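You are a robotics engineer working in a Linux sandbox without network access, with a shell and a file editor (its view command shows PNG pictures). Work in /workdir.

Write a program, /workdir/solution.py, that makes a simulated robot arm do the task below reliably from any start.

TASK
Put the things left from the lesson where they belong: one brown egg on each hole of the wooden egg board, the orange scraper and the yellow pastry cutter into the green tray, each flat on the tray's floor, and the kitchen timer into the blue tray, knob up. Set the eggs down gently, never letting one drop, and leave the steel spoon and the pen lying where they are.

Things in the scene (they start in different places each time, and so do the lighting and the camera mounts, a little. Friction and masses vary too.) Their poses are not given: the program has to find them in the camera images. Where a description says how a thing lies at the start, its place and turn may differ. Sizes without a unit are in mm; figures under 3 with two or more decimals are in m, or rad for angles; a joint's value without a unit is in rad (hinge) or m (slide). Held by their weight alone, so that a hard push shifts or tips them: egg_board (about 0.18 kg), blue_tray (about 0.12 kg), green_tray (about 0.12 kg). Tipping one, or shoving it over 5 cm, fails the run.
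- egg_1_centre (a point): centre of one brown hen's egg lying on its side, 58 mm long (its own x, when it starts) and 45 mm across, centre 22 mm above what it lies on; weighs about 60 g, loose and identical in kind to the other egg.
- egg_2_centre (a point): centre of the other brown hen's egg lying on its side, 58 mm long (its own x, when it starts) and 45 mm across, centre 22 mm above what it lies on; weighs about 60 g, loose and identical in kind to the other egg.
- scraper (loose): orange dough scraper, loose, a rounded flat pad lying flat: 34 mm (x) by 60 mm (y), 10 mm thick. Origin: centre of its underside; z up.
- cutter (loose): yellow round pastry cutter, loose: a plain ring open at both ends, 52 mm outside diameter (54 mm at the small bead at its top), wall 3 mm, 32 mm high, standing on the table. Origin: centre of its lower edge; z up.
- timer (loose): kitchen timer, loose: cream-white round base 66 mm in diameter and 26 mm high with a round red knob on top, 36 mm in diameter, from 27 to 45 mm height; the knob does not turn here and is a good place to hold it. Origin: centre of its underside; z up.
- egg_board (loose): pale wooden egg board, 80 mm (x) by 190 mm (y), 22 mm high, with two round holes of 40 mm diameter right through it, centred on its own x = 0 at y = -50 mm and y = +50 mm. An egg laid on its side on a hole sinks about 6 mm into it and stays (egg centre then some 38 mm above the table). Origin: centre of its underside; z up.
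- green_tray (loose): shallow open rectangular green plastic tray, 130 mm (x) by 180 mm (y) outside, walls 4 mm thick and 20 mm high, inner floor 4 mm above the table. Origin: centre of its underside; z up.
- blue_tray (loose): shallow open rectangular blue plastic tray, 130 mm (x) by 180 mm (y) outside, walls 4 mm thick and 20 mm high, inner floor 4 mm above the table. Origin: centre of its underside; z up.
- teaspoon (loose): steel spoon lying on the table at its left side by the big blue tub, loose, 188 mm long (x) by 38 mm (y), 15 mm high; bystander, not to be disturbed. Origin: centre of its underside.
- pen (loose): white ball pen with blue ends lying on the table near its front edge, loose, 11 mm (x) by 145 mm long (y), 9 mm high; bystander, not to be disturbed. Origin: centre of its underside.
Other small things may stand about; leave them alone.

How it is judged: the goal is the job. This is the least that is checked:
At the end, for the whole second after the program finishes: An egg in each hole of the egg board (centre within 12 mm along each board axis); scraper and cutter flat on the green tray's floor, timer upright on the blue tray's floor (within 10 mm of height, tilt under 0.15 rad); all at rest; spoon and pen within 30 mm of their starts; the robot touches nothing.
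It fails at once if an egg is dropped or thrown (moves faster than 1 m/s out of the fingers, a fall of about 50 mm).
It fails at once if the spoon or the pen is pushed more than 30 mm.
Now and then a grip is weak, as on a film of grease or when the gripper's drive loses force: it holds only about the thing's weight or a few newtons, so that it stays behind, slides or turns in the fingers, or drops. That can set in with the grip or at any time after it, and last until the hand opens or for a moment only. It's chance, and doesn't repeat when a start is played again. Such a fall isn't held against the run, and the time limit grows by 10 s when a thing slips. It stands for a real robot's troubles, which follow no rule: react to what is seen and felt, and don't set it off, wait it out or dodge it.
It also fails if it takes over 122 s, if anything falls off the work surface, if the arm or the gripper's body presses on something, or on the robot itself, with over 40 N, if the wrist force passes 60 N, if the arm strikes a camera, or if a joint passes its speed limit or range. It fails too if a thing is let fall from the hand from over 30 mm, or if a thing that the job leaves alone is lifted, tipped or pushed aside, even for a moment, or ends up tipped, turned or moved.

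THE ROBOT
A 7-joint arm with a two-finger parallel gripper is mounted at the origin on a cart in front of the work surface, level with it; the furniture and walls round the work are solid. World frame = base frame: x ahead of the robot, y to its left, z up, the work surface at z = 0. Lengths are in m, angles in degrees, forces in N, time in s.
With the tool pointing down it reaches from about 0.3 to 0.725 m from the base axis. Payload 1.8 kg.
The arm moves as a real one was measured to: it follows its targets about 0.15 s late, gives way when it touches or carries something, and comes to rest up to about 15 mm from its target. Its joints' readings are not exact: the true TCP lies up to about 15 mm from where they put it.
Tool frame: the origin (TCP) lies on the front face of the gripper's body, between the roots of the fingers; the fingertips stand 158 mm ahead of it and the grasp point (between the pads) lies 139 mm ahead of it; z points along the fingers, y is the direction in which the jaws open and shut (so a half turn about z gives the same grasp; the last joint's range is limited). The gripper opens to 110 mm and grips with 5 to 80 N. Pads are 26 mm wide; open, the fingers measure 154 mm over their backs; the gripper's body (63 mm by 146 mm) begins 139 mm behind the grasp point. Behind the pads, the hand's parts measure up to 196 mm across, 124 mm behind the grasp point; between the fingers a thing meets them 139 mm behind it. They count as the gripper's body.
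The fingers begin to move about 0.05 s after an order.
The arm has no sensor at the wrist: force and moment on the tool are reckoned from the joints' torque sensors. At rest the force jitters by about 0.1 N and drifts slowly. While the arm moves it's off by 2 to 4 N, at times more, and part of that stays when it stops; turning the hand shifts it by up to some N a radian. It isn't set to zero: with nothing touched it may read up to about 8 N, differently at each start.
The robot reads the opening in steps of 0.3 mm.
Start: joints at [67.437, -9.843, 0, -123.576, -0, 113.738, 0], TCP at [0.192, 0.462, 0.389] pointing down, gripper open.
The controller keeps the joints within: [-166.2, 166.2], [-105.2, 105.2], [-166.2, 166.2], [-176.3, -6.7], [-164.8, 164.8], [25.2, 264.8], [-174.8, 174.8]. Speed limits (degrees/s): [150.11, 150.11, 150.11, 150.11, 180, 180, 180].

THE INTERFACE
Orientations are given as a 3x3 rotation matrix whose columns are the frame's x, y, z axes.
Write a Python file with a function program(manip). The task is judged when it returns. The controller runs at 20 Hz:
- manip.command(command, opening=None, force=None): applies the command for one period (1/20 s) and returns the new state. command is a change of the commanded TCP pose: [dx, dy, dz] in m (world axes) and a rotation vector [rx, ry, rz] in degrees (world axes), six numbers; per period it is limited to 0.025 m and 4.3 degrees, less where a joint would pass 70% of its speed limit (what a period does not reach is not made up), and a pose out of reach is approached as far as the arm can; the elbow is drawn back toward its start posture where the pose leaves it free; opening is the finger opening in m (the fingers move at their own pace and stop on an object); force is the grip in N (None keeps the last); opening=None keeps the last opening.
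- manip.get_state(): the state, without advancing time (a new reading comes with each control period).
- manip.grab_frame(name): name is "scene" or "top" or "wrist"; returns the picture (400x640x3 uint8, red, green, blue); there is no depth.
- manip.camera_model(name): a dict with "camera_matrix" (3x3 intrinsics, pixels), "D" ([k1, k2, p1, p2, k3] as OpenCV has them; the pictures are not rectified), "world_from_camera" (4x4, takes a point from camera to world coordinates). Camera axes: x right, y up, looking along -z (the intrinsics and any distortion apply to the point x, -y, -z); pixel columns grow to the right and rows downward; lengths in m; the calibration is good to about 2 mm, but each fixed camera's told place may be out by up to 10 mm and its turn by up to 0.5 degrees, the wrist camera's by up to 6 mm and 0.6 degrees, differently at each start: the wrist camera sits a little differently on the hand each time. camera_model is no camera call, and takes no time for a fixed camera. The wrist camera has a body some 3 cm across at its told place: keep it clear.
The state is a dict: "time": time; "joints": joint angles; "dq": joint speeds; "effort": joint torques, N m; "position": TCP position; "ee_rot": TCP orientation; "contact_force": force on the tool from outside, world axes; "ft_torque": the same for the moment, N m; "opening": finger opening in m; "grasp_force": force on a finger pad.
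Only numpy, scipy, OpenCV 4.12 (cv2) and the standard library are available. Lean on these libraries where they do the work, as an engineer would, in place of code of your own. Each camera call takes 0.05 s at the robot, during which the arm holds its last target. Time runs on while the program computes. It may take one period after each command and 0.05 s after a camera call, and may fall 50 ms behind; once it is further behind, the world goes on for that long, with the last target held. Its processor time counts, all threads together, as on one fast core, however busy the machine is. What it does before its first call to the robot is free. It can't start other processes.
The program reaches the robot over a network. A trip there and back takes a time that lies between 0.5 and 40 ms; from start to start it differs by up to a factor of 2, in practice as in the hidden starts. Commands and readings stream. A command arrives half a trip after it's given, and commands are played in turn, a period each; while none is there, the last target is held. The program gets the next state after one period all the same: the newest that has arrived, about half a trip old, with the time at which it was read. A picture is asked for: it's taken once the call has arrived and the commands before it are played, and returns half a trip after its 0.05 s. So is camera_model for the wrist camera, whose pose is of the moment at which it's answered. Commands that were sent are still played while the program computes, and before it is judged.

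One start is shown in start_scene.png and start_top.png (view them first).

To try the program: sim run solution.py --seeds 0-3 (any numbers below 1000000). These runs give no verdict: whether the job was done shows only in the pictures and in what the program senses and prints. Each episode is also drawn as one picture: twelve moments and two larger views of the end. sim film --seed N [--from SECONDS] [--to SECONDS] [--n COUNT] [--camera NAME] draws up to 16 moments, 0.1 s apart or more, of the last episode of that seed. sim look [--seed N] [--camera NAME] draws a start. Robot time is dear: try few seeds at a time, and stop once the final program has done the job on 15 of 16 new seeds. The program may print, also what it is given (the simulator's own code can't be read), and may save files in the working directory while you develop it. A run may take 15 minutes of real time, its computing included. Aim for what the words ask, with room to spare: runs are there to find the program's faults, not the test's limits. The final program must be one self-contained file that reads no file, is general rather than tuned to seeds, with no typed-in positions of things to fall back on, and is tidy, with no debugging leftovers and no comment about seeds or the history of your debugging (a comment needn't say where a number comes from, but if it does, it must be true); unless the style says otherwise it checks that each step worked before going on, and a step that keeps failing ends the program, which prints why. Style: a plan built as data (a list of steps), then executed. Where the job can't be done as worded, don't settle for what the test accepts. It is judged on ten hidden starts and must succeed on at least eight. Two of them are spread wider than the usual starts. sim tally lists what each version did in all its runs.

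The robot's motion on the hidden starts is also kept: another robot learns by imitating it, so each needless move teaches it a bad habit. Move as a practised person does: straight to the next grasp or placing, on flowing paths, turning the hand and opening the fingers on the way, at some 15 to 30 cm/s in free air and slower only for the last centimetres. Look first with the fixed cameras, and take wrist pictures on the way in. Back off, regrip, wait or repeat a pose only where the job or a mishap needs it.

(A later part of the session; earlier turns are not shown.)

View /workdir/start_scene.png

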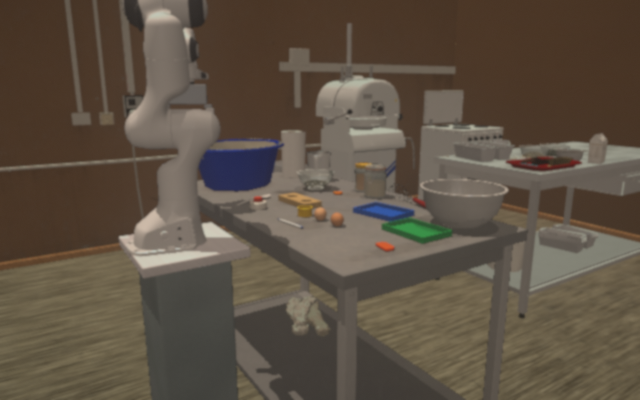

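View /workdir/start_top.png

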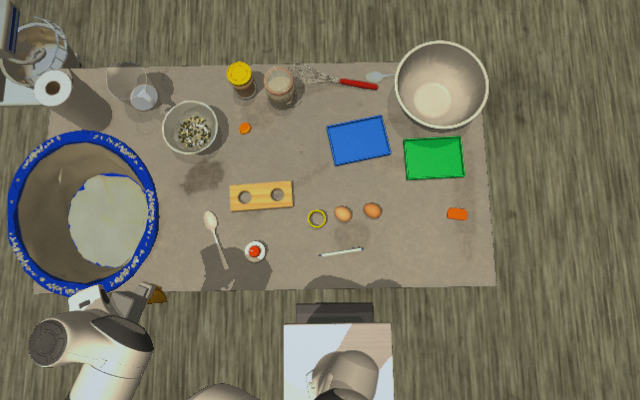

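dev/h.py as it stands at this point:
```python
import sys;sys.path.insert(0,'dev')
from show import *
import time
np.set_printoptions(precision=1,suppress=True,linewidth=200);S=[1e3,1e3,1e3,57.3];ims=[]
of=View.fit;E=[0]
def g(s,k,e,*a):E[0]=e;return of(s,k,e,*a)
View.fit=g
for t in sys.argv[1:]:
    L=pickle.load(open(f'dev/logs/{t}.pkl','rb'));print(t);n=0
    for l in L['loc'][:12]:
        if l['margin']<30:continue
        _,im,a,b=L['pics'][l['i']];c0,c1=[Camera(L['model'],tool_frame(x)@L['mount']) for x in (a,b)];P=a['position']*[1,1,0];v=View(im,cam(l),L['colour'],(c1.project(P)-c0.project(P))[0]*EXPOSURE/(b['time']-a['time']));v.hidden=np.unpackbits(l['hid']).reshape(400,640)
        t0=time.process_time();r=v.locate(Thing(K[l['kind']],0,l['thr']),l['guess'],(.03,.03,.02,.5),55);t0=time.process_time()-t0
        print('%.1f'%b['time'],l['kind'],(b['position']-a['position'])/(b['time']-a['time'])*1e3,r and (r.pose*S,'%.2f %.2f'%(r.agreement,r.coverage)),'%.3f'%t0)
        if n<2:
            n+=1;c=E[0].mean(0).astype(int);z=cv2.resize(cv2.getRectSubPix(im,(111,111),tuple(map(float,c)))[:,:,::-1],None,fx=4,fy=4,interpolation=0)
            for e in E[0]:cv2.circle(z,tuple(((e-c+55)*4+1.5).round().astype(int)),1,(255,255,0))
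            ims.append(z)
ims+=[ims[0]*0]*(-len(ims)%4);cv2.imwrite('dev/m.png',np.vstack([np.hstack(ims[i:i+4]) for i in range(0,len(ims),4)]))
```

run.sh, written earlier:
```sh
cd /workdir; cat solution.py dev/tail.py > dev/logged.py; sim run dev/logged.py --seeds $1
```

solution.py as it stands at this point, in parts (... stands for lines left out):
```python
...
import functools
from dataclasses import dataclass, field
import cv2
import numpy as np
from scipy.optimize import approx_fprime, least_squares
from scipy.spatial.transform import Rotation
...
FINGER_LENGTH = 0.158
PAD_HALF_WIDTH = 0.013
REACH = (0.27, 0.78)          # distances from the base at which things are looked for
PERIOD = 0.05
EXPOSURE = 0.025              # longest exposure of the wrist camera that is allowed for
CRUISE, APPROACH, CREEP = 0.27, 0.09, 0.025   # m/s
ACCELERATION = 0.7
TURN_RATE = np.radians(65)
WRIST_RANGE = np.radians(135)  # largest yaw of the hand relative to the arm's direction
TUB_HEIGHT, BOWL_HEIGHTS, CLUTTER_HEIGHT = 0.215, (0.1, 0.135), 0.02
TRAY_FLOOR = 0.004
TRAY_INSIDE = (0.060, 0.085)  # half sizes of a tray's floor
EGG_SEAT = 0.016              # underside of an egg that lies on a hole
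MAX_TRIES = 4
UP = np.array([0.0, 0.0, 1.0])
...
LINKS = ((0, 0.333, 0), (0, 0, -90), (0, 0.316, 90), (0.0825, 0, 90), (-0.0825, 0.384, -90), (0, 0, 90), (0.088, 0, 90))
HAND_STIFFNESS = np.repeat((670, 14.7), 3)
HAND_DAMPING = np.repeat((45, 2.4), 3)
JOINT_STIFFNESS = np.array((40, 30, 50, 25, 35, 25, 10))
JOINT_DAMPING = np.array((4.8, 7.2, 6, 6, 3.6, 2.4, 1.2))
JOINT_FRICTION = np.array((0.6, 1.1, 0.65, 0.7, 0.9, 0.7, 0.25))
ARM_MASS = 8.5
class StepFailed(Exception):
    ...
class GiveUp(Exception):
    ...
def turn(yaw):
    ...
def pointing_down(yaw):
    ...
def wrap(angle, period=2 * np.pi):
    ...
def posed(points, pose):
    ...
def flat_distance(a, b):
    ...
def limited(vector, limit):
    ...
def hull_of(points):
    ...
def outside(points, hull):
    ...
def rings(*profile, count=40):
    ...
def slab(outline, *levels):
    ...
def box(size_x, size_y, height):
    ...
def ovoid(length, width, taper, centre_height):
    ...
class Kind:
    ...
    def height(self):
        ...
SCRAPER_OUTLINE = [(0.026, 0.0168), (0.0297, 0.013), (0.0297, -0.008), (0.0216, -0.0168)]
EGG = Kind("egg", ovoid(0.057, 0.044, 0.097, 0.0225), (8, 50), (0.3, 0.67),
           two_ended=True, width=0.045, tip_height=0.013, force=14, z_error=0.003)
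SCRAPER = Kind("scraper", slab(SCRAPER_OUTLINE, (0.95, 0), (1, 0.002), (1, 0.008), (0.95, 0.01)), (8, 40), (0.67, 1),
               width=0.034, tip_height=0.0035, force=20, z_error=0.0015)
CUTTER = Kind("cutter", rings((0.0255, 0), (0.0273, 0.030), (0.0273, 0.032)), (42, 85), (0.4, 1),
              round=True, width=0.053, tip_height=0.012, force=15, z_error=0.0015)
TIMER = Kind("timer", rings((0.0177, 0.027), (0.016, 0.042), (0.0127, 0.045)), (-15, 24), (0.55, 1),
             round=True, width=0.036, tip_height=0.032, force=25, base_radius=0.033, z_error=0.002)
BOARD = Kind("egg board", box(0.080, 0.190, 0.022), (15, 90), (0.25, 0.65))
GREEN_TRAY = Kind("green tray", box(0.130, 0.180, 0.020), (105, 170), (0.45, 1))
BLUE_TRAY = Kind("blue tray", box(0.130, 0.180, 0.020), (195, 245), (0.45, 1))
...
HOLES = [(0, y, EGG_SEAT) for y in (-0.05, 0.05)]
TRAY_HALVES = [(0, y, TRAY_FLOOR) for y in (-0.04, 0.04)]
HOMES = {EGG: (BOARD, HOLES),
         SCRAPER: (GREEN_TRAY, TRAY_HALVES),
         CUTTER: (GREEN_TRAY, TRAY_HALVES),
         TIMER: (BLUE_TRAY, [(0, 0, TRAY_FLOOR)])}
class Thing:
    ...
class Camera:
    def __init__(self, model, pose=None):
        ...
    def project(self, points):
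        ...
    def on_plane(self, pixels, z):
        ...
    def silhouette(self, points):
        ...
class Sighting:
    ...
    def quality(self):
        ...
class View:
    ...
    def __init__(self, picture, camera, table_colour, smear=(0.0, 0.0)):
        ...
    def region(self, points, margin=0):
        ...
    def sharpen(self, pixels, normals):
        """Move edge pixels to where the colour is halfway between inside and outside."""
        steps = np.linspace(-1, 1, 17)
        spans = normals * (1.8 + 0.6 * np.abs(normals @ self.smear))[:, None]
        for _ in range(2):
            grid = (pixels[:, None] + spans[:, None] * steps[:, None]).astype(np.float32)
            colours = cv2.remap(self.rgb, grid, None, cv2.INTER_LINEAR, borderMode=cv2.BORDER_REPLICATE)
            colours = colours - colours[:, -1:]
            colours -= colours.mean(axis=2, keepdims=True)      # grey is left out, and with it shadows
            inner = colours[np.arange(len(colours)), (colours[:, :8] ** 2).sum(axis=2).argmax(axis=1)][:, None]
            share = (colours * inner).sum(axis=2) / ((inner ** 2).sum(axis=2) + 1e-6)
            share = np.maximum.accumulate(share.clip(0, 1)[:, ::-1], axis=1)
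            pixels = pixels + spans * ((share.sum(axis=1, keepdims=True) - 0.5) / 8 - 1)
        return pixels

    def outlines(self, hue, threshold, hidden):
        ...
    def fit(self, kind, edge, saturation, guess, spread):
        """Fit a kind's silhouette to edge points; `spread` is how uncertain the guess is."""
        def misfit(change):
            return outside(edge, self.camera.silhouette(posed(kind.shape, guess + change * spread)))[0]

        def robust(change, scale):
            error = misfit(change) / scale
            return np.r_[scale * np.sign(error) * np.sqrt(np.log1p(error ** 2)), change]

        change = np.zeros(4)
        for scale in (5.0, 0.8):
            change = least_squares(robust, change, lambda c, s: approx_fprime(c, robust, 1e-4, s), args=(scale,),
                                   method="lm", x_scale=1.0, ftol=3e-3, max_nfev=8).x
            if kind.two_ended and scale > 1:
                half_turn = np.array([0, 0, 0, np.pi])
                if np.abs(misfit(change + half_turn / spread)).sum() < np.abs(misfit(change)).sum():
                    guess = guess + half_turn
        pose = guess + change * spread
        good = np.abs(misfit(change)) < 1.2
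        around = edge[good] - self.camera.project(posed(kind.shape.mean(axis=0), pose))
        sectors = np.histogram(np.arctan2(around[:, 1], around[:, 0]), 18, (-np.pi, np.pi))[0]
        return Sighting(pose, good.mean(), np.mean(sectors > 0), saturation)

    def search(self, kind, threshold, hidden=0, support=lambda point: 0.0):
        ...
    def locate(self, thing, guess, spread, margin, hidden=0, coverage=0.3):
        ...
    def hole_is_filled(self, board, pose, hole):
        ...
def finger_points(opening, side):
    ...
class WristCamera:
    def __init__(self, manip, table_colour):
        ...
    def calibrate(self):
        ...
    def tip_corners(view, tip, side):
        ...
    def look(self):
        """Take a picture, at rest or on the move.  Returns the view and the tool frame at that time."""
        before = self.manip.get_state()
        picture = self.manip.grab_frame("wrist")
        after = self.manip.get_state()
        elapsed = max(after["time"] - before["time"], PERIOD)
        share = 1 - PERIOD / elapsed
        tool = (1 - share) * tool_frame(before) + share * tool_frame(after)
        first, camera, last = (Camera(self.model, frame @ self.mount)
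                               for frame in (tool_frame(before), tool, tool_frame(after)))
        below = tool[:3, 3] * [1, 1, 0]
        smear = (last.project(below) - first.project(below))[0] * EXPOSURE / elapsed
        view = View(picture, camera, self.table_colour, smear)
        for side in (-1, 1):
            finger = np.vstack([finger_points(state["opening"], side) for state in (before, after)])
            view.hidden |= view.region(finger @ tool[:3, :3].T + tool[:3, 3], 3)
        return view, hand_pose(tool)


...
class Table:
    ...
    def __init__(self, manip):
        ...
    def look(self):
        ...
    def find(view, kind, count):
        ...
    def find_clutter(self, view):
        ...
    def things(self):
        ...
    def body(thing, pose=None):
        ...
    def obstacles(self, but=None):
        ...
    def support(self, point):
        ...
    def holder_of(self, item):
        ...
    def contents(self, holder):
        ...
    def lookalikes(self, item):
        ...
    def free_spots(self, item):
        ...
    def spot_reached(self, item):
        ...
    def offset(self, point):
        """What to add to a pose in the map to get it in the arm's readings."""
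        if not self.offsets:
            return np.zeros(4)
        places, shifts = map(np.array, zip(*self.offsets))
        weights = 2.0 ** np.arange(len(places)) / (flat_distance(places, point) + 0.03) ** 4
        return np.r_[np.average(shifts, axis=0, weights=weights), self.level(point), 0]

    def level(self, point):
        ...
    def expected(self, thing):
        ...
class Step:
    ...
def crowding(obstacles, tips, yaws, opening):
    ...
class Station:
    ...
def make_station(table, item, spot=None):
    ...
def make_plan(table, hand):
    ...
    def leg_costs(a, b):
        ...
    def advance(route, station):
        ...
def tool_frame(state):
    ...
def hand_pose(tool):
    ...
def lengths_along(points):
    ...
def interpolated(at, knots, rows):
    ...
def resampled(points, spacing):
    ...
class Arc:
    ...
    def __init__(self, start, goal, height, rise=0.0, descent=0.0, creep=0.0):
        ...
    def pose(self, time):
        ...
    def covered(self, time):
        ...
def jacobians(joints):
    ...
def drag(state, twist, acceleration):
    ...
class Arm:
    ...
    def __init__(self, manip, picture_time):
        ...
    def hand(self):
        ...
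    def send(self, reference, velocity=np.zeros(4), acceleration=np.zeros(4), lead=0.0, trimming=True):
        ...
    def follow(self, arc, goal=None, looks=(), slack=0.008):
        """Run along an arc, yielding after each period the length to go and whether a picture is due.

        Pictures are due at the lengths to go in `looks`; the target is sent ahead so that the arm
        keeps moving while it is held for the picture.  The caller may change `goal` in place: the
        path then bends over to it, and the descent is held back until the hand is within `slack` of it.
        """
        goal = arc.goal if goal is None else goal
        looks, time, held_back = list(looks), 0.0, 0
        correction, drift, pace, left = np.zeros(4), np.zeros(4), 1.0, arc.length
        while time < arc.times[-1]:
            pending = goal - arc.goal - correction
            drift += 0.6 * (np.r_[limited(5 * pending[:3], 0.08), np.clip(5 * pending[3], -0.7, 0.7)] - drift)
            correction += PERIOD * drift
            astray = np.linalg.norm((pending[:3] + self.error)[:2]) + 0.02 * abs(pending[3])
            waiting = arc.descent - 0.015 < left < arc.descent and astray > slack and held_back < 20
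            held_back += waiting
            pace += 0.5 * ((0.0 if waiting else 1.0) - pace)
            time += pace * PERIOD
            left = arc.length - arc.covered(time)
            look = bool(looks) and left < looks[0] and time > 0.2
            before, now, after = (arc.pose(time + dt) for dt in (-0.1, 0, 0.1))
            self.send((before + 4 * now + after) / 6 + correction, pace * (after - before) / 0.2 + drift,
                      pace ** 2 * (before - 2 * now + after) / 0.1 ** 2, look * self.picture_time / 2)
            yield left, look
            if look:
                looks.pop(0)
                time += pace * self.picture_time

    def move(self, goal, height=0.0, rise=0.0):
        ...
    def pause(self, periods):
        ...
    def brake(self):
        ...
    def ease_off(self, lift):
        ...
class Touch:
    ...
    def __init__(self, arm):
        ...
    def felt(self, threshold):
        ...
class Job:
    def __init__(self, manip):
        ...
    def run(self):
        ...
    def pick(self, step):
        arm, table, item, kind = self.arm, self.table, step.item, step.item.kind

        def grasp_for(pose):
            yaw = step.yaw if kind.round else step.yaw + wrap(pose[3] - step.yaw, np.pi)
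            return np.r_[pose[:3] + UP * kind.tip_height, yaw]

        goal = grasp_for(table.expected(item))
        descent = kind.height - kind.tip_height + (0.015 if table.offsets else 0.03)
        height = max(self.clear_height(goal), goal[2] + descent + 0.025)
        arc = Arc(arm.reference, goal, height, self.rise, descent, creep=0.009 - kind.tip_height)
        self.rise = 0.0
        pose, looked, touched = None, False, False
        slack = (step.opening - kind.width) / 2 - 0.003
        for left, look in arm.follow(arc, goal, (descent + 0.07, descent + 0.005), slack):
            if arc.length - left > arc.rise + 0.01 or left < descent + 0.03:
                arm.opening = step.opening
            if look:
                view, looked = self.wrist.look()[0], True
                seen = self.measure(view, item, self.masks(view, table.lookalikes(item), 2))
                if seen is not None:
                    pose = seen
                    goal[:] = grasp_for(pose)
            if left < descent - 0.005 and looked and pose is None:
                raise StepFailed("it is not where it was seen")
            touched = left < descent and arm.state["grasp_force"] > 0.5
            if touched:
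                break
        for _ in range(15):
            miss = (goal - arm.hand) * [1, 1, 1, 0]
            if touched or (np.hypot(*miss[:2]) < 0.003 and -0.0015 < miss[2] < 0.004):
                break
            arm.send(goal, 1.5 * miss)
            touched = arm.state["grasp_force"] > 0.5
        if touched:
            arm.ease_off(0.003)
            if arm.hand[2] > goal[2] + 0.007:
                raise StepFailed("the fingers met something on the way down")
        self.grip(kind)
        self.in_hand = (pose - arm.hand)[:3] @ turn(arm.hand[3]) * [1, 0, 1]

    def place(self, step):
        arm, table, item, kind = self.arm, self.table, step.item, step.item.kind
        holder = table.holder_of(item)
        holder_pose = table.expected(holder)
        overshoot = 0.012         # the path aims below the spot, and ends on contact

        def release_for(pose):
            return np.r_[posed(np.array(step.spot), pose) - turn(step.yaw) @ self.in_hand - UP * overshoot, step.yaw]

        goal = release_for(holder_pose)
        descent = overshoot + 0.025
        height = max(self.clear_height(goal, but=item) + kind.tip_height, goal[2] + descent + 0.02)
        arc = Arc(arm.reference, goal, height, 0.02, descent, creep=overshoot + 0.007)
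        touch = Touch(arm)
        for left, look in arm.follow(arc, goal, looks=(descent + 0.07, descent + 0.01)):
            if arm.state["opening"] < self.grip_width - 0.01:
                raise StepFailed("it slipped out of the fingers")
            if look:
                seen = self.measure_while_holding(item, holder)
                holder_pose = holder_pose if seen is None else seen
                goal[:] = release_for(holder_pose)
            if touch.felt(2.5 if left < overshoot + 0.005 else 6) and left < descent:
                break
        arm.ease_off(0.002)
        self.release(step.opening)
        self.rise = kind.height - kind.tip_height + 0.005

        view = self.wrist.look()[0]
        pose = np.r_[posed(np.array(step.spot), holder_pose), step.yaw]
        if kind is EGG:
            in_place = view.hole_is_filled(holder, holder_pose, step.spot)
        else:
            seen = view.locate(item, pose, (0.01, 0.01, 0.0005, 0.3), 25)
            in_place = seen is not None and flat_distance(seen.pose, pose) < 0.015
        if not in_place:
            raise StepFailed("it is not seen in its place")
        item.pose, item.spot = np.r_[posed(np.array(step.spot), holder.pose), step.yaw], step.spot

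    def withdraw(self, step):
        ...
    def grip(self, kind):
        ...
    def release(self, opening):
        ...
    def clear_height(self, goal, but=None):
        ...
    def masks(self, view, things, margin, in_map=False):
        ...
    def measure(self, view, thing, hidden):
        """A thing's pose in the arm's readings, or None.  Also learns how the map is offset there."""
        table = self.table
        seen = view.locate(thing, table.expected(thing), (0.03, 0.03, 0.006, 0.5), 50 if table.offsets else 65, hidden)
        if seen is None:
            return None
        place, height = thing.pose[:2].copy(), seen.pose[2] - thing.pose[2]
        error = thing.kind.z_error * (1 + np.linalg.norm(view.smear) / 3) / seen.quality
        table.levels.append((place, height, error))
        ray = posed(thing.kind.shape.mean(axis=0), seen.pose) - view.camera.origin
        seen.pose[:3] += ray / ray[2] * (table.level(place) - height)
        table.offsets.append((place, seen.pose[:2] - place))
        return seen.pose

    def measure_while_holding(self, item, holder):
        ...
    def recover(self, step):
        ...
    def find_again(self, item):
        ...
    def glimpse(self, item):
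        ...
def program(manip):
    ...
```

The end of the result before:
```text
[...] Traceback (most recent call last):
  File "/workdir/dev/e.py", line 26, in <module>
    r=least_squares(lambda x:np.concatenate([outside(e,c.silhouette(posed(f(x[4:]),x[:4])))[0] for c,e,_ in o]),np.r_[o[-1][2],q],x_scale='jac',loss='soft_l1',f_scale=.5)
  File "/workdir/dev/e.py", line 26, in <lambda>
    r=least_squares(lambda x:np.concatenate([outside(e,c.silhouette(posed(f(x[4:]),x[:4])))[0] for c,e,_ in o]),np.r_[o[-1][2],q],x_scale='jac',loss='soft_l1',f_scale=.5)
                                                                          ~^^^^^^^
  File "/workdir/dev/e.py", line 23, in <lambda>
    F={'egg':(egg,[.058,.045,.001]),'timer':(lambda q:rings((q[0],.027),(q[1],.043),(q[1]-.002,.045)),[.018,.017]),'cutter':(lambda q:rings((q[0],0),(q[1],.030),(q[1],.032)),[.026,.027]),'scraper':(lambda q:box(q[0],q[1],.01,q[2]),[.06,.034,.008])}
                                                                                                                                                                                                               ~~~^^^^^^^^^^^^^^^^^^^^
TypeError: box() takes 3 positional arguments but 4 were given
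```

```bash
cd /workdir; python3 - <<'E'
exec(open('/workdir/dev/ed.py').read())
rep("            colours = colours - colours[:, -1:]\n","            colours = colours ** 2.2 - colours[:, -1:] ** 2.2   # blur mixes light, not pixel values\n")
rep("share = 1 - PERIOD / elapsed","share = 1 - (PERIOD + EXPOSURE / 5) / elapsed")
save()
E
python3 dev/h.py 3e32 967e e675 1db7 cd0c;  export OPENBLAS_NUM_THREADS=1; python3 dev/off.py | grep -E "the|^\["; python3 dev/e.py 2>/dev/null| head -18
```

```text
3e32
1.3 egg [ 178.8 -111.1 -151.8] (array([376. , 349.4, -12.1,  57.9]), '0.87 0.89') 0.015
1.6 egg [ 136.7  -82.9 -179.9] (array([373.5, 353.2,  -1.8,  59.3]), '0.67 0.89') 0.013
6.4 egg [   9.5    7.  -248.6] (array([372.3, 353.6,  -0.8, 234.2]), '1.00 1.00') 0.009
6.7 egg [ -13.5   26.  -148.3] (array([371. , 354.9,   1.8, 233.2]), '1.00 1.00') 0.011
10.9 egg [  13.8    5.1 -248.4] (array([372.3, 353.6,  -0.9, 234.5]), '1.00 1.00') 0.011
11.3 egg [   3.5   -0.5 -149. ] None 0.010
14.9 egg [   9.     9.5 -248.2] (array([372.3, 353.6,  -0.8, 234.1]), '1.00 1.00') 0.011
15.2 egg [   0.6    2.1 -149.1] None 0.010
967e
2.0 egg [217.8 -72.6 -99.2] (array([550.3, 340.4,  -8.5,  80.5]), '0.75 0.78') 0.015
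2.3 egg [ 163.8  -51.4 -138.4] (array([547.4, 342. ,   1.8,  87.3]), '0.84 0.83') 0.012
5.9 egg board [  53.3 -249.8   -4.2] (array([ 655.8, -310.1,    7. ,    1.4]), '0.90 0.56') 0.009
6.2 egg board [ -51.8 -192.9  -61.2] (array([ 655.2, -307.9,    6.2,    1.7]), '0.95 0.50') 0.009
8.0 cutter [-260.8   66.    -2. ] (array([ 512.5, -226.6,    3.1,   55.9]), '0.98 1.00') 0.011
8.3 cutter [ -77.6   27.4 -122.8] (array([ 514.2, -226.6,    0.8,   53.8]), '1.00 1.00') 0.009
14.3 scraper [   4.8 -189.5 -180.3] (array([ 426.9, -136.6,   -4. ,    7. ]), '0.90 0.78') 0.007
14.6 scraper [  14.7  -19.  -139.4] (array([ 427.1, -133.1,   -1.5,    6.5]), '1.00 1.00') 0.008
18.4 scraper [   9.4    1.8 -241.1] (array([ 427.1, -134.3,   -3.4,    6.4]), '1.00 1.00') 0.007
18.6 scraper [   6.2    1.2 -154.9] (array([ 427. , -133.1,   -1.7,    6.5]), '1.00 1.00') 0.007
e675
1.6 timer [ 147.8 -155.2 -123.7] (array([393.6, 264. ,  -6. , -66.6]), '0.78 0.56') 0.012
1.9 timer [ 125.4  -84.4 -175.6] (array([393.1, 265.8,  -2.6, -53. ]), '0.72 0.78') 0.010
5.6 timer [   8.8   15.1 -233.3] (array([392.2, 267.8,  -0.8, -14.1]), '0.90 1.00') 0.008
5.9 timer [   2.5    3.1 -157.5] (array([391.5, 268.6,   0.9, -16. ]), '0.96 1.00') 0.011
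9.4 timer [  15.7    8.8 -233.6] (array([395.1, 266.4,  -0.6, -24.4]), '0.87 1.00') 0.008
9.7 timer [   5.6    1.  -157.5] (array([394.4, 267.2,   0.8, -13.5]), '0.98 1.00') 0.008
13.2 timer [  17.    8. -234.] (array([398.3, 265. ,  -0.7, -17.8]), '0.88 1.00') 0.008
13.4 timer [   5.6    1.4 -157.2] (array([397.6, 265.8,   1.1, -19.8]), '0.98 1.00') 0.008
1db7
1.7 timer [ 174.1 -137.6 -121.6] (array([438.2, 276. ,   5.1,   8.7]), '0.76 0.89') 0.012
2.0 timer [ 147.2 -122.3 -104.2] (array([439.2, 274.3,   1.6,   7.7]), '0.64 0.83') 0.012
4.8 blue tray [ 163.4 -202.4  -20.1] (array([682.6, -36.3,   4.3,   8.1]), '0.99 0.78') 0.009
5.1 blue tray [  29.6  -84.4 -128.1] (array([682. , -36.5,   2. ,   8. ]), '1.00 0.67') 0.007
7.2 scraper [-228.2  135.8  -43.7] (array([493.9,  85.6,  -9. , -11. ]), '1.00 0.61') 0.007
7.5 scraper [ -27.8   32.7 -134.9] (array([496.4,  86. ,  -4.3, -11. ]), '1.00 1.00') 0.006
10.1 green tray [  -0.6 -246.2  -34.5] (array([ 488.1, -367.6,    3.6,   -9.3]), '0.97 0.83') 0.008
cd0c
2.1 timer [ 131.4 -203.4  -97.1] (array([428.3, 106.4,   3.6, -81.2]), '1.00 0.56') 0.007
2.5 timer [  72.9 -101.1  -89.6] (array([428.4, 106. ,   3. , -94.9]), '0.82 0.89') 0.011
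5.2 timer [-41.1 -15.   31. ] (array([429.4, 104.9,   4.9, -41.8]), '0.97 1.00') 0.008
5.3 timer [-68.6 -27.9 -53.7] (array([429.4, 104.6,   3.2, -52.9]), '0.90 1.00') 0.008
7.1 blue tray [248.2  79.2 -43.1] (array([571.1, 144.9,   2.2,   2.6]), '1.00 0.72') 0.008
7.4 blue tray [136.4  35.4 -54.6] (array([570.5, 145.1,   2.1,   2.6]), '1.00 0.72') 0.008
9.3 scraper [-38.4 219.3 -49.7] (array([544.6, 299.9,  -3. ,  40.3]), '1.00 1.00') 0.006
9.6 scraper [   8.9   60.  -145.5] (array([544.6, 299.4,  -0.3,  40.4]), '0.99 1.00') 0.006
[1.  1.1 0.2] [2.6 2.6 2.5]
scraper (array([544.36, 300.92,   1.42,  39.85]), np.float64(1.0), np.float64(1.0))
scraper (array([545.56, 302.13,   1.97,  40.51]), np.float64(1.0), np.float64(1.0))
scraper (array([545.14, 300.8 ,   2.93,  40.43]), np.float64(1.0), np.float64(1.0))
blue tray (array([570.62, 146.07,   2.81,   2.66]), np.float64(1.0), np.float64(1.0))
timer (array([ 428.17,  108.5 ,    6.75, -104.39]), np.float64(1.0), np.float64(1.0))
timer (array([429.11, 104.24,   6.22, -99.78]), np.float64(0.9767441860465116), np.float64(1.0))
timer (array([ 429.43,  106.49,    6.44, -102.23]), np.float64(0.9880952380952381), np.float64(1.0))
green tray (array([688.58, -61.67,   3.43,   4.19]), np.float64(1.0), np.float64(1.0))
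egg (array([ 528.26, -104.53,    3.76,   34.81]), np.float64(1.0), np.float64(1.0))
egg (array([ 528.8 , -105.83,    4.25,   37.2 ]), np.float64(1.0), np.float64(1.0))
egg (array([ 528.94, -104.79,    4.05,   36.37]), np.float64(1.0), np.float64(1.0))
egg (array([ 369.85, -233.26,    0.8 ,  -74.65]), np.float64(1.0), np.float64(1.0))
egg (array([ 369.34, -232.66,   -2.27,  -74.64]), np.float64(1.0), np.float64(1.0))
egg (array([ 369.56, -232.96,    0.29,  -75.54]), np.float64(1.0), np.float64(1.0))
egg board (array([ 516.07, -339.34,    3.68,   -3.54]), np.float64(1.0), np.float64(1.0))
cutter (array([ 369.97, -428.19,    3.43,   16.  ]), np.float64(0.9848484848484849), np.float64(1.0))
cutter (array([ 369.96, -428.88,    3.34,   23.7 ]), np.float64(1.0), np.float64(1.0))
cutter (array([ 370.21, -428.49,    3.63,   16.17]), np.float64(1.0), np.float64(1.0))
```

```bash
cd /workdir; python3 - <<'E'
exec(open('/workdir/dev/ed.py').read())
rep("            colours = colours ** 2.2 - colours[:, -1:] ** 2.2   # blur mixes light, not pixel values\n","            colours = colours - colours[:, -1:]\n")
rep("np.linalg.norm(view.smear) / 3)","np.linalg.norm(view.smear) / 1.5)")
rep("np.abs(misfit(change)) < 1.2","np.abs(misfit(change)) < 1.2 + 0.1 * np.linalg.norm(self.smear)")
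rep("(0.015 if table.offsets else 0.03)","(0.02 if table.offsets else 0.03)")
rep("arc.descent - 0.015 < left","arc.descent - 0.02 < left")
rep("pose, looked, touched = None, False, False","looks, pose, touched = [descent + 0.07, descent], None, False")
rep("(descent + 0.07, descent + 0.005), slack","looks, slack")
rep("view, looked = self.wrist.look()[0], True","looks.pop(0)\n                view = self.wrist.look()[0]")
rep("""            if left < descent - 0.005 and looked and pose is None:
                raise StepFailed("it is not where it was seen")
""","")
rep("""            if touched:
                break
        for _ in range(15):
            miss""","""            if touched or (pose is None and not looks):
                break
        if pose is None:
            raise StepFailed("it is not where it was seen")
        for _ in range(15):
            miss""")
rep("looks=(descent + 0.07, descent + 0.01)","looks=(descent + 0.07, descent + 0.004)")
rep("descent = overshoot + 0.025","descent = overshoot + 0.028")
rep("""        weights = 2.0 **""","""        weights = 3.0 **""")
save()
E
bash dev/run.sh 26,29,30,12; cat dev/logs/{3e32,967e,e675}.txt | grep -v "  0.0\]"
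```

```text
seed 26: ran (35.25 s, 0.47 s of it while the program computed)
  peaks (forces smoothed over 0.04 s; joint_speed as a share of its limit): {'wrist_N': 7.76, 'joint_speed': 0.48}
  printed:
    place egg: it slipped out of the fingers
    done: everything is in its place
    log 3e32
seed 29: ran (31.35 s, 0.43 s of it while the program computed)
  peaks (forces smoothed over 0.04 s; joint_speed as a share of its limit): {'wrist_N': 6.72, 'joint_speed': 0.53}
  printed:
    done: everything is in its place
    log 967e
seed 30: ran (31.72 s, 0.48 s of it while the program computed)
  peaks (forces smoothed over 0.04 s; joint_speed as a share of its limit): {'wrist_N': 6.92, 'joint_speed': 0.38}
  printed:
    done: everything is in its place
    log e675
seed 12: ran (28.25 s, 0.41 s of it while the program computed)
  peaks (forces smoothed over 0.04 s; joint_speed as a share of its limit): {'wrist_N': 8.51, 'joint_speed': 0.5}
  printed:
    done: everything is in its place
    log c467
seed 12 drawn, picture: /workdir/pics/film_45_12.png
seed 26 drawn, picture: /workdir/pics/film_45_26.png
seed 29 drawn, picture: /workdir/pics/film_45_29.png
seed 30 drawn, picture: /workdir/pics/film_45_30.png
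4 run
0.53 pick egg 60 0.071
1.49    loc egg [374.5 352.   -7.2  55.7] [20.2 -8.8 -7.1 -4.2] 0.90 0.89 
1.91    loc egg [372.  355.    0.8  55.5] [-2.   1.   1.8 -4.4] 0.79 1.00 
3.01   gripped [372.3 355.4  12.6  55.2] inhand [ -0.9  -0.  -13.2] w 40.5 f 14.0
3.01 place egg 60 0.059
4.38    search egg wrist [(array([375.2, 352. ,   2.2, 233.1]), np.float64(1.0))]
4.60    search egg wrist [(array([375.2, 351.9,   2.2, 233.1]), np.float64(1.0))]
4.69 pick egg 53 0.065
5.01    loc egg [374.9 352.7   1.8 232.2] [-0.3  0.8 -0.4 -0.8] 1.00 1.00 
5.12    loc egg [375.  352.7   3.1 233.1] [-0.   0.1  1.   0.1] 1.00 1.00 
6.17   gripped [375.4 352.8  15.3  52.8] inhand [ -0.6   0.  -12.9] w 39.3 f 14.0
6.17 place egg 53 0.059
9.04    loc egg [ 545.9 -255.9   71.1   55.8] [ 1.3 -0.1  0.2  3.7] 0.83 0.44 
9.04    loc egg board [ 551.5 -377.3   -1.3   -6.7] [ -3.5 -14.9  -0.4  -0.4] 1.00 0.17 REJECT
9.41    loc egg [ 556.4 -308.3   45.6   56.3] [-2.7 -2.4  0.1  4. ] 0.40 0.11 REJECT
9.41    loc egg board [ 550.6 -371.     4.6   -7.6] [-4.4 -8.6  5.4 -1.2] 0.99 0.50 
10.21   ease [ 556.  -320.8   31.4   52.7] ref [ 556.8 -322.3   28.1   52.5] [-2.3 -2.4 -2.4 -2.5 -1.1  4.2]
10.57 pick timer 53 0.062
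11.84    loc timer [ 425.1 -111.4  -21.9   79.6] [ -4.7   1.9 -24.2   5. ] 0.76 0.83 
12.26    loc timer [ 432.6 -112.    -1.4   72.4] [ 1.  -1.1 -3.  -2.2] 1.00 1.00 
13.11   gripped [ 435.2 -112.2   29.8   53. ] inhand [ -0.9   0.  -29.4] w 29.4 f 25.0
13.11 place timer 53 0.049999999999999996
14.18    loc timer [ 589.7 -115.9   50.7   53.4] [0.6 0.6 0.1 0.6] 1.00 0.56 
14.18    loc blue tray [ 661.8 -122.5    3.3   -4. ] [ 2.7 -2.4  2.9 -1.4] 0.98 0.72 
14.59    loc timer [ 658.  -121.6   34.1   53.4] [ 0.1 -0.1  0.1  0.7] 1.00 0.56 
14.59    loc blue tray [ 659.5 -121.     0.7   -3.9] [-2.6  2.2 -0.  -1.2] 0.98 0.67 
15.14   ease [ 657.6 -120.5   35.2   52.8] ref [ 659.5 -121.    32.2   52.5] [-3.8 -3.6 -3.5 -3.5 -4.   0.1]
15.57    loc timer [ 659.6 -121.4    5.3   52.4] [ 0.1 -0.5  0.7 -0.1] 1.00 1.00 
15.57 pick scraper 59 0.048
16.48    loc scraper [ 501.  -163.6    7.7   58.4] [-0.2  2.1  6.7 -0.1] 0.77 0.50 
16.90    loc scraper [ 501.6 -165.8    0.9   58.1] [ 2.6 -0.4 -0.2 -0.4] 0.76 1.00 
17.85   gripped [ 500.7 -165.9    4.1   58.3] inhand [ 0.5 -0.  -3.1] w 30.0 f 20.0
17.85 place scraper 15 0.048
19.47    loc scraper [666.9  88.9  51.7  26.4] [ 1.2 -2.2 -0.1  5.1] 0.80 0.44 
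19.47    loc green tray [701.5 191.7   1.2   7.2] [ 3.9  3.3  1.  -1.1] 0.98 0.78 
19.83    loc scraper [702.4 144.4  37.5  20.2] [ 0.8 -2.5  0.1  5.3] 0.74 0.44 
19.83    loc green tray [698.8 191.5   1.1   7.3] [-2.5 -0.4  0.8 -1.1] 0.93 0.72 
20.43   ease [701.5 153.3   9.3  14.9] ref [702.7 151.6   5.4  15. ] [-1.5 -1.6 -1.8 -2.1 -1.6  3. ]
20.80    loc scraper [702.9 152.    5.6  14.6] [-0.7  0.1  1.3 -0.4] 0.68 0.83 
20.80 pick egg -10 0.071
21.92    loc egg [478.8 106.3  -8.2 -16.5] [-6.2  1.5 -8.8 -6.5] 1.00 1.00 
22.33    loc egg [484.6 106.9  -2.6 -13.8] [ 1.5  0.3 -3.1 -3.9] 1.00 1.00 
23.33   gripped [487.3 106.8  12.2 -14. ] inhand [ -1.9  -0.  -12.2] w 38.4 f 14.0
23.33 place egg -8 0.059
25.65    loc egg [ 540.1 -362.7   88.    -8.7] [-0.7 -0.1 -0.  -0.4] 1.00 0.28 
25.65    loc egg board [ 550.2 -373.6    4.7   -7.5] [-2.6 -5.   3.7 -1.1] 1.00 0.61 
26.02    loc egg [ 544.1 -415.8   51.2   -8. ] [-0.  -0.2 -0.  -0.4] 1.00 0.28 
26.02    loc egg board [ 551.3 -372.3    2.3   -7.6] [ 1.9  1.5  1.2 -1.2] 1.00 0.67 
26.67   ease [ 548.8 -419.9   28.6   -7.4] ref [ 546.9 -422.    26.3   -7.5] [-0.9 -0.7 -0.3 -0.1 -0.2  4.6]
27.09 pick cutter -8 0.079
28.26    loc cutter [ 425.2 -243.4   -2.7   37.2] [-0.7  3.5 -3.9  6.9] 0.97 0.61 
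28.68    loc cutter [ 428.5 -245.2    1.7   28.8] [ 1.8 -1.   0.5 -1.5] 1.00 1.00 
29.52   gripped [ 430.4 -246.1   12.2   -7.3] inhand [ -2.2   0.  -10.9] w 48.9 f 15.0
29.52 place cutter 0 0.067
31.79    loc cutter [660.8 172.8  52.1  -0.1] [ 0.3 -0.4  0.3 -0. ] 0.99 0.56 
31.79    loc green tray [700.6 189.5   2.1   7.3] [ 1.4 -2.2  2.  -1. ] 0.99 0.78 
32.16    loc cutter [692.  223.3  36.5  -0.4] [-0.  -0.4  0.4 -0.6] 1.00 0.56 
32.16    loc green tray [698.  189.1   2.    7.2] [-2.4 -0.5  1.8 -1.1] 1.00 0.67 
32.71   ease [693.8 229.5  17.3   0.4] ref [694.5 228.6  14.4  -0. ] [-2.  -1.4 -1.4 -1.7 -1.7  6.1]
33.08    loc cutter [692.  229.3   6.8  -2.2] [-0.4  0.7  2.4 -2.2] 1.00 0.94 
33.88 end
0.57 pick egg 16 0.071
2.40    loc egg [452.   72.7  -3.   16.2] [12.9 -6.9 -2.9  0. ] 1.00 1.00 
2.82    loc egg [451.2  74.8   0.5  16.2] [-0.9  1.3  0.9  0. ] 1.00 1.00 
3.97   gripped [451.7  74.8  12.5  15.9] inhand [ -0.6   0.  -12.7] w 40.5 f 14.0
3.97 place egg 8 0.059
6.03    loc egg [ 639.1 -294.7   72.3    7.9] [-1.  -0.3  0.   0.2] 1.00 0.28 
6.03    loc egg board [ 655.5 -308.3    5.5    1.8] [ -8.  -10.1   6.   -1.1] 0.99 0.67 
6.40    loc egg [ 657.5 -351.7   46.7    5.1] [ 0.2 -0.3  0.2 -2.1] 0.50 0.22 REJECT
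6.40    loc egg board [ 654.6 -306.9    1.9    1.8] [ 0.   2.   0.8 -1.2] 0.97 0.22 REJECT
7.00   ease [ 657.2 -356.    30.1    7.8] ref [ 657.8 -358.6   27.2    7.5] [-0.2 -0.1 -0.2 -0.5 -0.3  5.3]
7.37 pick timer 8 0.062
8.18    loc timer [ 529.5 -321.4  -12.2   42.9] [-10.3   4.2 -13.6  17.1] 1.00 0.67 
8.61    loc timer [ 539.5 -322.     1.3   26.3] [ 3.1 -0.   0.6  0.4] 1.00 1.00 
9.36   gripped [ 542.2 -322.9   32.9    7.2] inhand [ -2.6   0.  -31.8] w 31.2 f 24.9
9.36 place timer 8 0.049999999999999996
10.62    loc timer [ 593.7 -125.1   58.7    7.8] [-0.5 -0.2  0.2 -0. ] 1.00 0.56 
10.62    loc blue tray [624.1 -63.8   0.8  -3.3] [ 7.   1.1  0.3 -1.1] 0.98 0.83 
10.99    loc timer [616.7 -70.9  39.3   7.3] [ 0.  -0.1  0.2 -0.3] 1.00 0.56 
10.99    loc blue tray [623.7 -64.    1.7  -3.3] [-0.3 -0.3  1.2 -1.1] 0.98 0.72 
11.64   ease [626.5 -61.7  36.4   7.8] ref [626.6 -63.6  33.1   7.5] [-2.2 -2.  -1.8 -2.2 -0.5  2.5]
12.01    loc timer [623.9 -62.2   5.5   8.3] [0.4 1.8 0.7 0.8] 1.00 1.00 
12.01 pick scraper 8 0.06
13.07    loc scraper [ 424.8 -134.2   -2.2    6.4] [-3.6  1.6 -3.4 -1.3] 1.00 1.00 
13.49    loc scraper [ 427.5 -133.     0.4    6.5] [ 1.2  0.9 -0.6 -1.2] 1.00 1.00 
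13.84   ease [ 428.2 -132.4    3.6    6.6] ref [ 427.4 -133.1    5.9    6.5] [-2.3 -1.9 -1.8 -1.9 -1.9 -1. ]
14.24   gripped [ 428.9 -134.1    3.9    6.4] inhand [-1.2  0.  -3.2] w 30.9 f 20.0
14.24 place scraper -75 0.048
16.16    loc scraper [618.9 200.2  51.8 -65.8] [-0.2 -0.1  0.3  0.8] 1.00 0.50 
16.16    loc green tray [664.  224.2   2.7   0.7] [ 7.2  3.7  2.6 -1.2] 1.00 0.61 
16.53    loc scraper [656.6 258.6  37.4 -74.3] [-0.2 -0.3  0.4  1. ] 1.00 0.50 
16.53    loc green tray [662.8 223.5   1.7   0.7] [-1.3 -1.6  1.4 -1.1] 1.00 0.72 
17.13   ease [660.8 263.    9.9 -75.4] ref [662.4 262.7   5.8 -75. ] [-0.   0.1  0.1 -0.2  0.2  5.1]
17.50    loc scraper [660.8 264.2   6.4 -74.6] [-1.4  0.5  1.7  0.4] 1.00 1.00 
17.50 pick egg -102 0.071
18.32    loc egg [543.9 343.1  -1.2 255.1] [ 1.2  4.1 -2.3 -3.1] 1.00 0.61 
18.73    loc egg [545.5 343.8  -1.1 259.4] [ 1.1  1.6 -2.3  1.2] 1.00 1.00 
19.78   gripped [ 546.3  344.1   14.2 -100.9] inhand [  1.   -0.  -13.8] w 39.6 f 14.0
19.78 place egg -30 0.059
22.35    loc egg [ 642.9 -194.6   74.6  -34.2] [-1.   0.6  0.  -0.4] 1.00 0.39 
22.35    loc egg board [ 655.3 -308.1    6.6    1. ] [-2.9 -3.1  6.1 -1.9] 1.00 0.89 
22.72    loc egg [ 651.4 -252.7   49.1  -32.1] [-0.1 -0.3  0.  -2.1] 0.79 0.22 
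22.72    loc egg board [ 654.8 -307.2    5.5    0.8] [ 0.6  2.5  4.5 -2.1] 0.89 0.67 
23.37   ease [ 652.8 -257.    30.   -29.9] ref [ 653.2 -257.6   27.9  -30. ] [-0.9 -1.1 -1.5 -1.2 -1.5  1.6]
23.73 pick cutter -30 0.079
24.66    loc cutter [ 512.9 -227.     0.3   46.5] [ 1.2  4.  -1.5  2.2] 1.00 1.00 
25.07    loc cutter [ 515.5 -226.9    3.    43.4] [ 1.9  0.3  1.3 -0.9] 1.00 1.00 
25.93   gripped [ 517.3 -227.7   14.1  -30.2] inhand [ -2.2  -0.  -12.1] w 49.5 f 15.0
25.93 place cutter -30 0.067
27.89    loc cutter [644.9 136.5  74.9 -27.5] [-0.7  0.3  0.2  2.1] 1.00 0.56 
27.89    loc green tray [664.  223.9  -0.7   0.8] [ 1.1 -0.1 -1.4 -1.1] 1.00 0.56 
28.26    loc cutter [662.4 178.3  38.  -30.2] [-0.1 -0.2  0.3 -0.2] 1.00 0.61 
28.26    loc green tray [663.  222.8   1.7   0.9] [-1.3 -0.6  1.  -0.9] 1.00 0.56 
28.81   ease [664.2 181.7  18.4 -29.7] ref [665.9 181.6  15.7 -30. ] [0.6 0.6 0.3 0.6 0.1 9.3]
29.18    loc cutter [663.  182.7   7.  -30. ] [-0.4 -0.3  2.2 -0. ] 1.00 0.94 
29.98 end
0.57 pick egg 40 0.071
2.23    loc egg [477.7 157.4  -2.4  40.2] [19.5  1.1 -2.3 -0. ] 1.00 1.00 
2.64    loc egg [477.1 159.1  -1.2  40.8] [-0.5  1.1 -0.7  0.6] 1.00 1.00 
3.84   gripped [476.8 159.4  13.   40.7] inhand [  0.1  -0.  -13.7] w 40.5 f 14.0
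3.84 place egg 30 0.059
4.71    loc egg [529.2 234.7  63.6  31.8] [-1.2 -1.4  0.1 -2. ] 1.00 0.56 
4.71    loc egg board [577.1 342.5   5.   -9.8] [ 4.5  1.7  6.  -1.2] 1.00 0.83 
5.07    loc egg [565.5 287.8  47.   32.9] [-0.3 -0.   0.   2.8] 0.88 0.28 
5.07    loc egg board [573.5 342.1   2.   -9.7] [-3.4 -1.2  1.1 -1.1] 0.98 0.78 
5.82   ease [565.4 294.5  29.4  30.4] ref [566.8 293.9  24.8  30. ] [3.3 3.3 4.  4.4 5.5 9.4]
6.18 pick timer 30 0.062
7.20    loc timer [378.3 262.6 -19.  -20.9] [-15.2  -3.5 -20.8   5.2] 0.89 0.72 
7.61    loc timer [390.7 267.6   1.3 -24.2] [2.9 1.2 0.1 1.9] 1.00 1.00 
8.36   gripped [393.5 268.7  31.7  30.2] inhand [ -3.    0.  -30.4] w 30.9 f 24.8
8.36 place timer 23 0.049999999999999996
10.93    loc timer [ 572.7 -264.9   50.    22.4] [-0.7 -0.6 -0.  -0. ] 1.00 0.56 
10.93    loc blue tray [ 589.1 -343.2    2.8   -5.1] [ -6.7 -14.6   3.   -1.2] 1.00 0.56 
11.29    loc timer [ 588.3 -333.3   34.7   22.1] [ 0.1 -0.3  0.  -0.2] 1.00 0.56 
11.29    loc blue tray [ 587.8 -340.4    2.9   -5.1] [-0.8  3.8  2.7 -1.2] 0.93 0.56 
11.79   ease [ 592.  -336.8   37.8   22.7] ref [ 590.8 -339.4   35.7   22.5] [2.8 3.  2.8 3.1 3.4 6.2]
12.15    loc timer [ 587.9 -338.6    5.5   21.4] [ 0.6  2.2  0.8 -1.1] 1.00 1.00 
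12.15 pick cutter 23 0.079
13.22    loc cutter [ 357.5 -341.8   -1.3   29.2] [-5.2  4.4 -2.5 -1.5] 1.00 0.94 
13.63    loc cutter [ 362.4 -341.9    1.5   30.2] [ 3.8 -0.3  0.6 -0.5] 1.00 1.00 
14.53   gripped [ 364.5 -344.    12.6   22.3] inhand [ -1.2   0.  -11.3] w 49.2 f 15.0
14.53 place cutter -38 0.067
16.59    loc cutter [596.7   0.4  72.6 -31.2] [ 0.1 -0.4  0.1  0.9] 0.97 0.56 
16.59    loc green tray [635.6   9.5   2.1  -5.8] [ 9.   2.5  1.1 -1.3] 1.00 0.78 
16.96    loc cutter [633.2  45.1  39.6 -37.3] [-0.2 -0.3  0.2  0.3] 0.98 0.56 
16.96    loc green tray [634.9   9.9   0.3  -5.7] [-0.6  0.2 -0.7 -1.2] 1.00 0.67 
17.56   ease [638.   49.1  17.4 -37.4] ref [639.8  49.1  14.1 -37.5] [ 4.7  5.2  5.1  5.1  4.4 12.4]
17.93    loc cutter [637.8  49.    6.8 -37.6] [-1.3 -0.6  1.9 -0.1] 0.98 0.89 
17.93 pick scraper -59 0.06
18.83    loc scraper [500.5 -57.2  -9.9 -61.7] [ -6.3  -0.5 -11.2  -2.2] 1.00 0.72 
19.25    loc scraper [505.8 -55.7  -1.1 -61. ] [ 1.1  1.9 -2.2 -1.5] 1.00 1.00 
19.70   ease [506.8 -55.8   3.9 -61.3] ref [505.9 -56.1   4.6 -61. ] [3.8 4.  4.3 4.6 4.2 5.2]
20.10   gripped [507.9 -56.2   4.4 -61.3] inhand [-1.1 -0.  -4. ] w 30.9 f 20.0
20.10 place scraper -60 0.048
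20.87    loc scraper [570.8 -40.6  67.5 -60.3] [-0.9  1.  -0.1 -0.2] 1.00 0.50 
20.87    loc green tray [638.8   9.8   0.3  -5.5] [ 3.6  0.   0.1 -1. ] 1.00 0.67 
21.23    loc scraper [628.8 -31.5  36.2 -59.7] [-0.3 -0.3  0.3  0.2] 1.00 0.50 
21.23    loc green tray [634.6   9.9  -0.1  -5.7] [-4.1  0.  -0.2 -1.1] 1.00 0.56 
21.82   ease [629.1 -32.1   9.2 -59.9] ref [631.9 -32.    5.7 -60. ] [4.  4.2 4.1 4.2 4.1 7. ]
22.19    loc scraper [628.4 -30.1   5.4 -60. ] [-2.3 -0.1  1.3 -0. ] 1.00 1.00 
22.19 pick egg -102 0.059
23.66    loc egg [ 436.1 -297.    -5.2   73.5] [-8.3 -4.8 -5.9 -4.8] 1.00 1.00 
24.07    loc egg [ 439.8 -294.7   -1.8   72.8] [ 2.8  2.7 -2.5 -5.6] 1.00 1.00 
25.07   gripped [ 441.  -296.5   12.6 -107.3] inhand [ -0.8  -0.  -12. ] w 39.6 f 14.0
25.07 place egg -75 0.059
27.98    loc egg [564.4 333.   87.  -77.4] [ 1.   1.8  0.1 -1.5] 0.83 0.11 REJECT
27.98    loc egg board [575.2 342.8   2.6  -9.9] [ 7.2  7.6  2.  -1.3] 1.00 0.50 
28.40    loc egg [579.6 389.5  45.2 -71.7] [-2.8  1.6  0.1  3.2] 0.50 0.28 REJECT
28.40    loc egg board [573.3 342.    2.7  -9.9] [-1.9 -1.3  2.1 -1.3] 1.00 0.78 
29.05   ease [580.2 390.6  28.3 -75. ] ref [581.9 390.7  24.8 -75. ] [4.1 4.4 4.3 4.4 5.7 7.8]
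30.31 end
```

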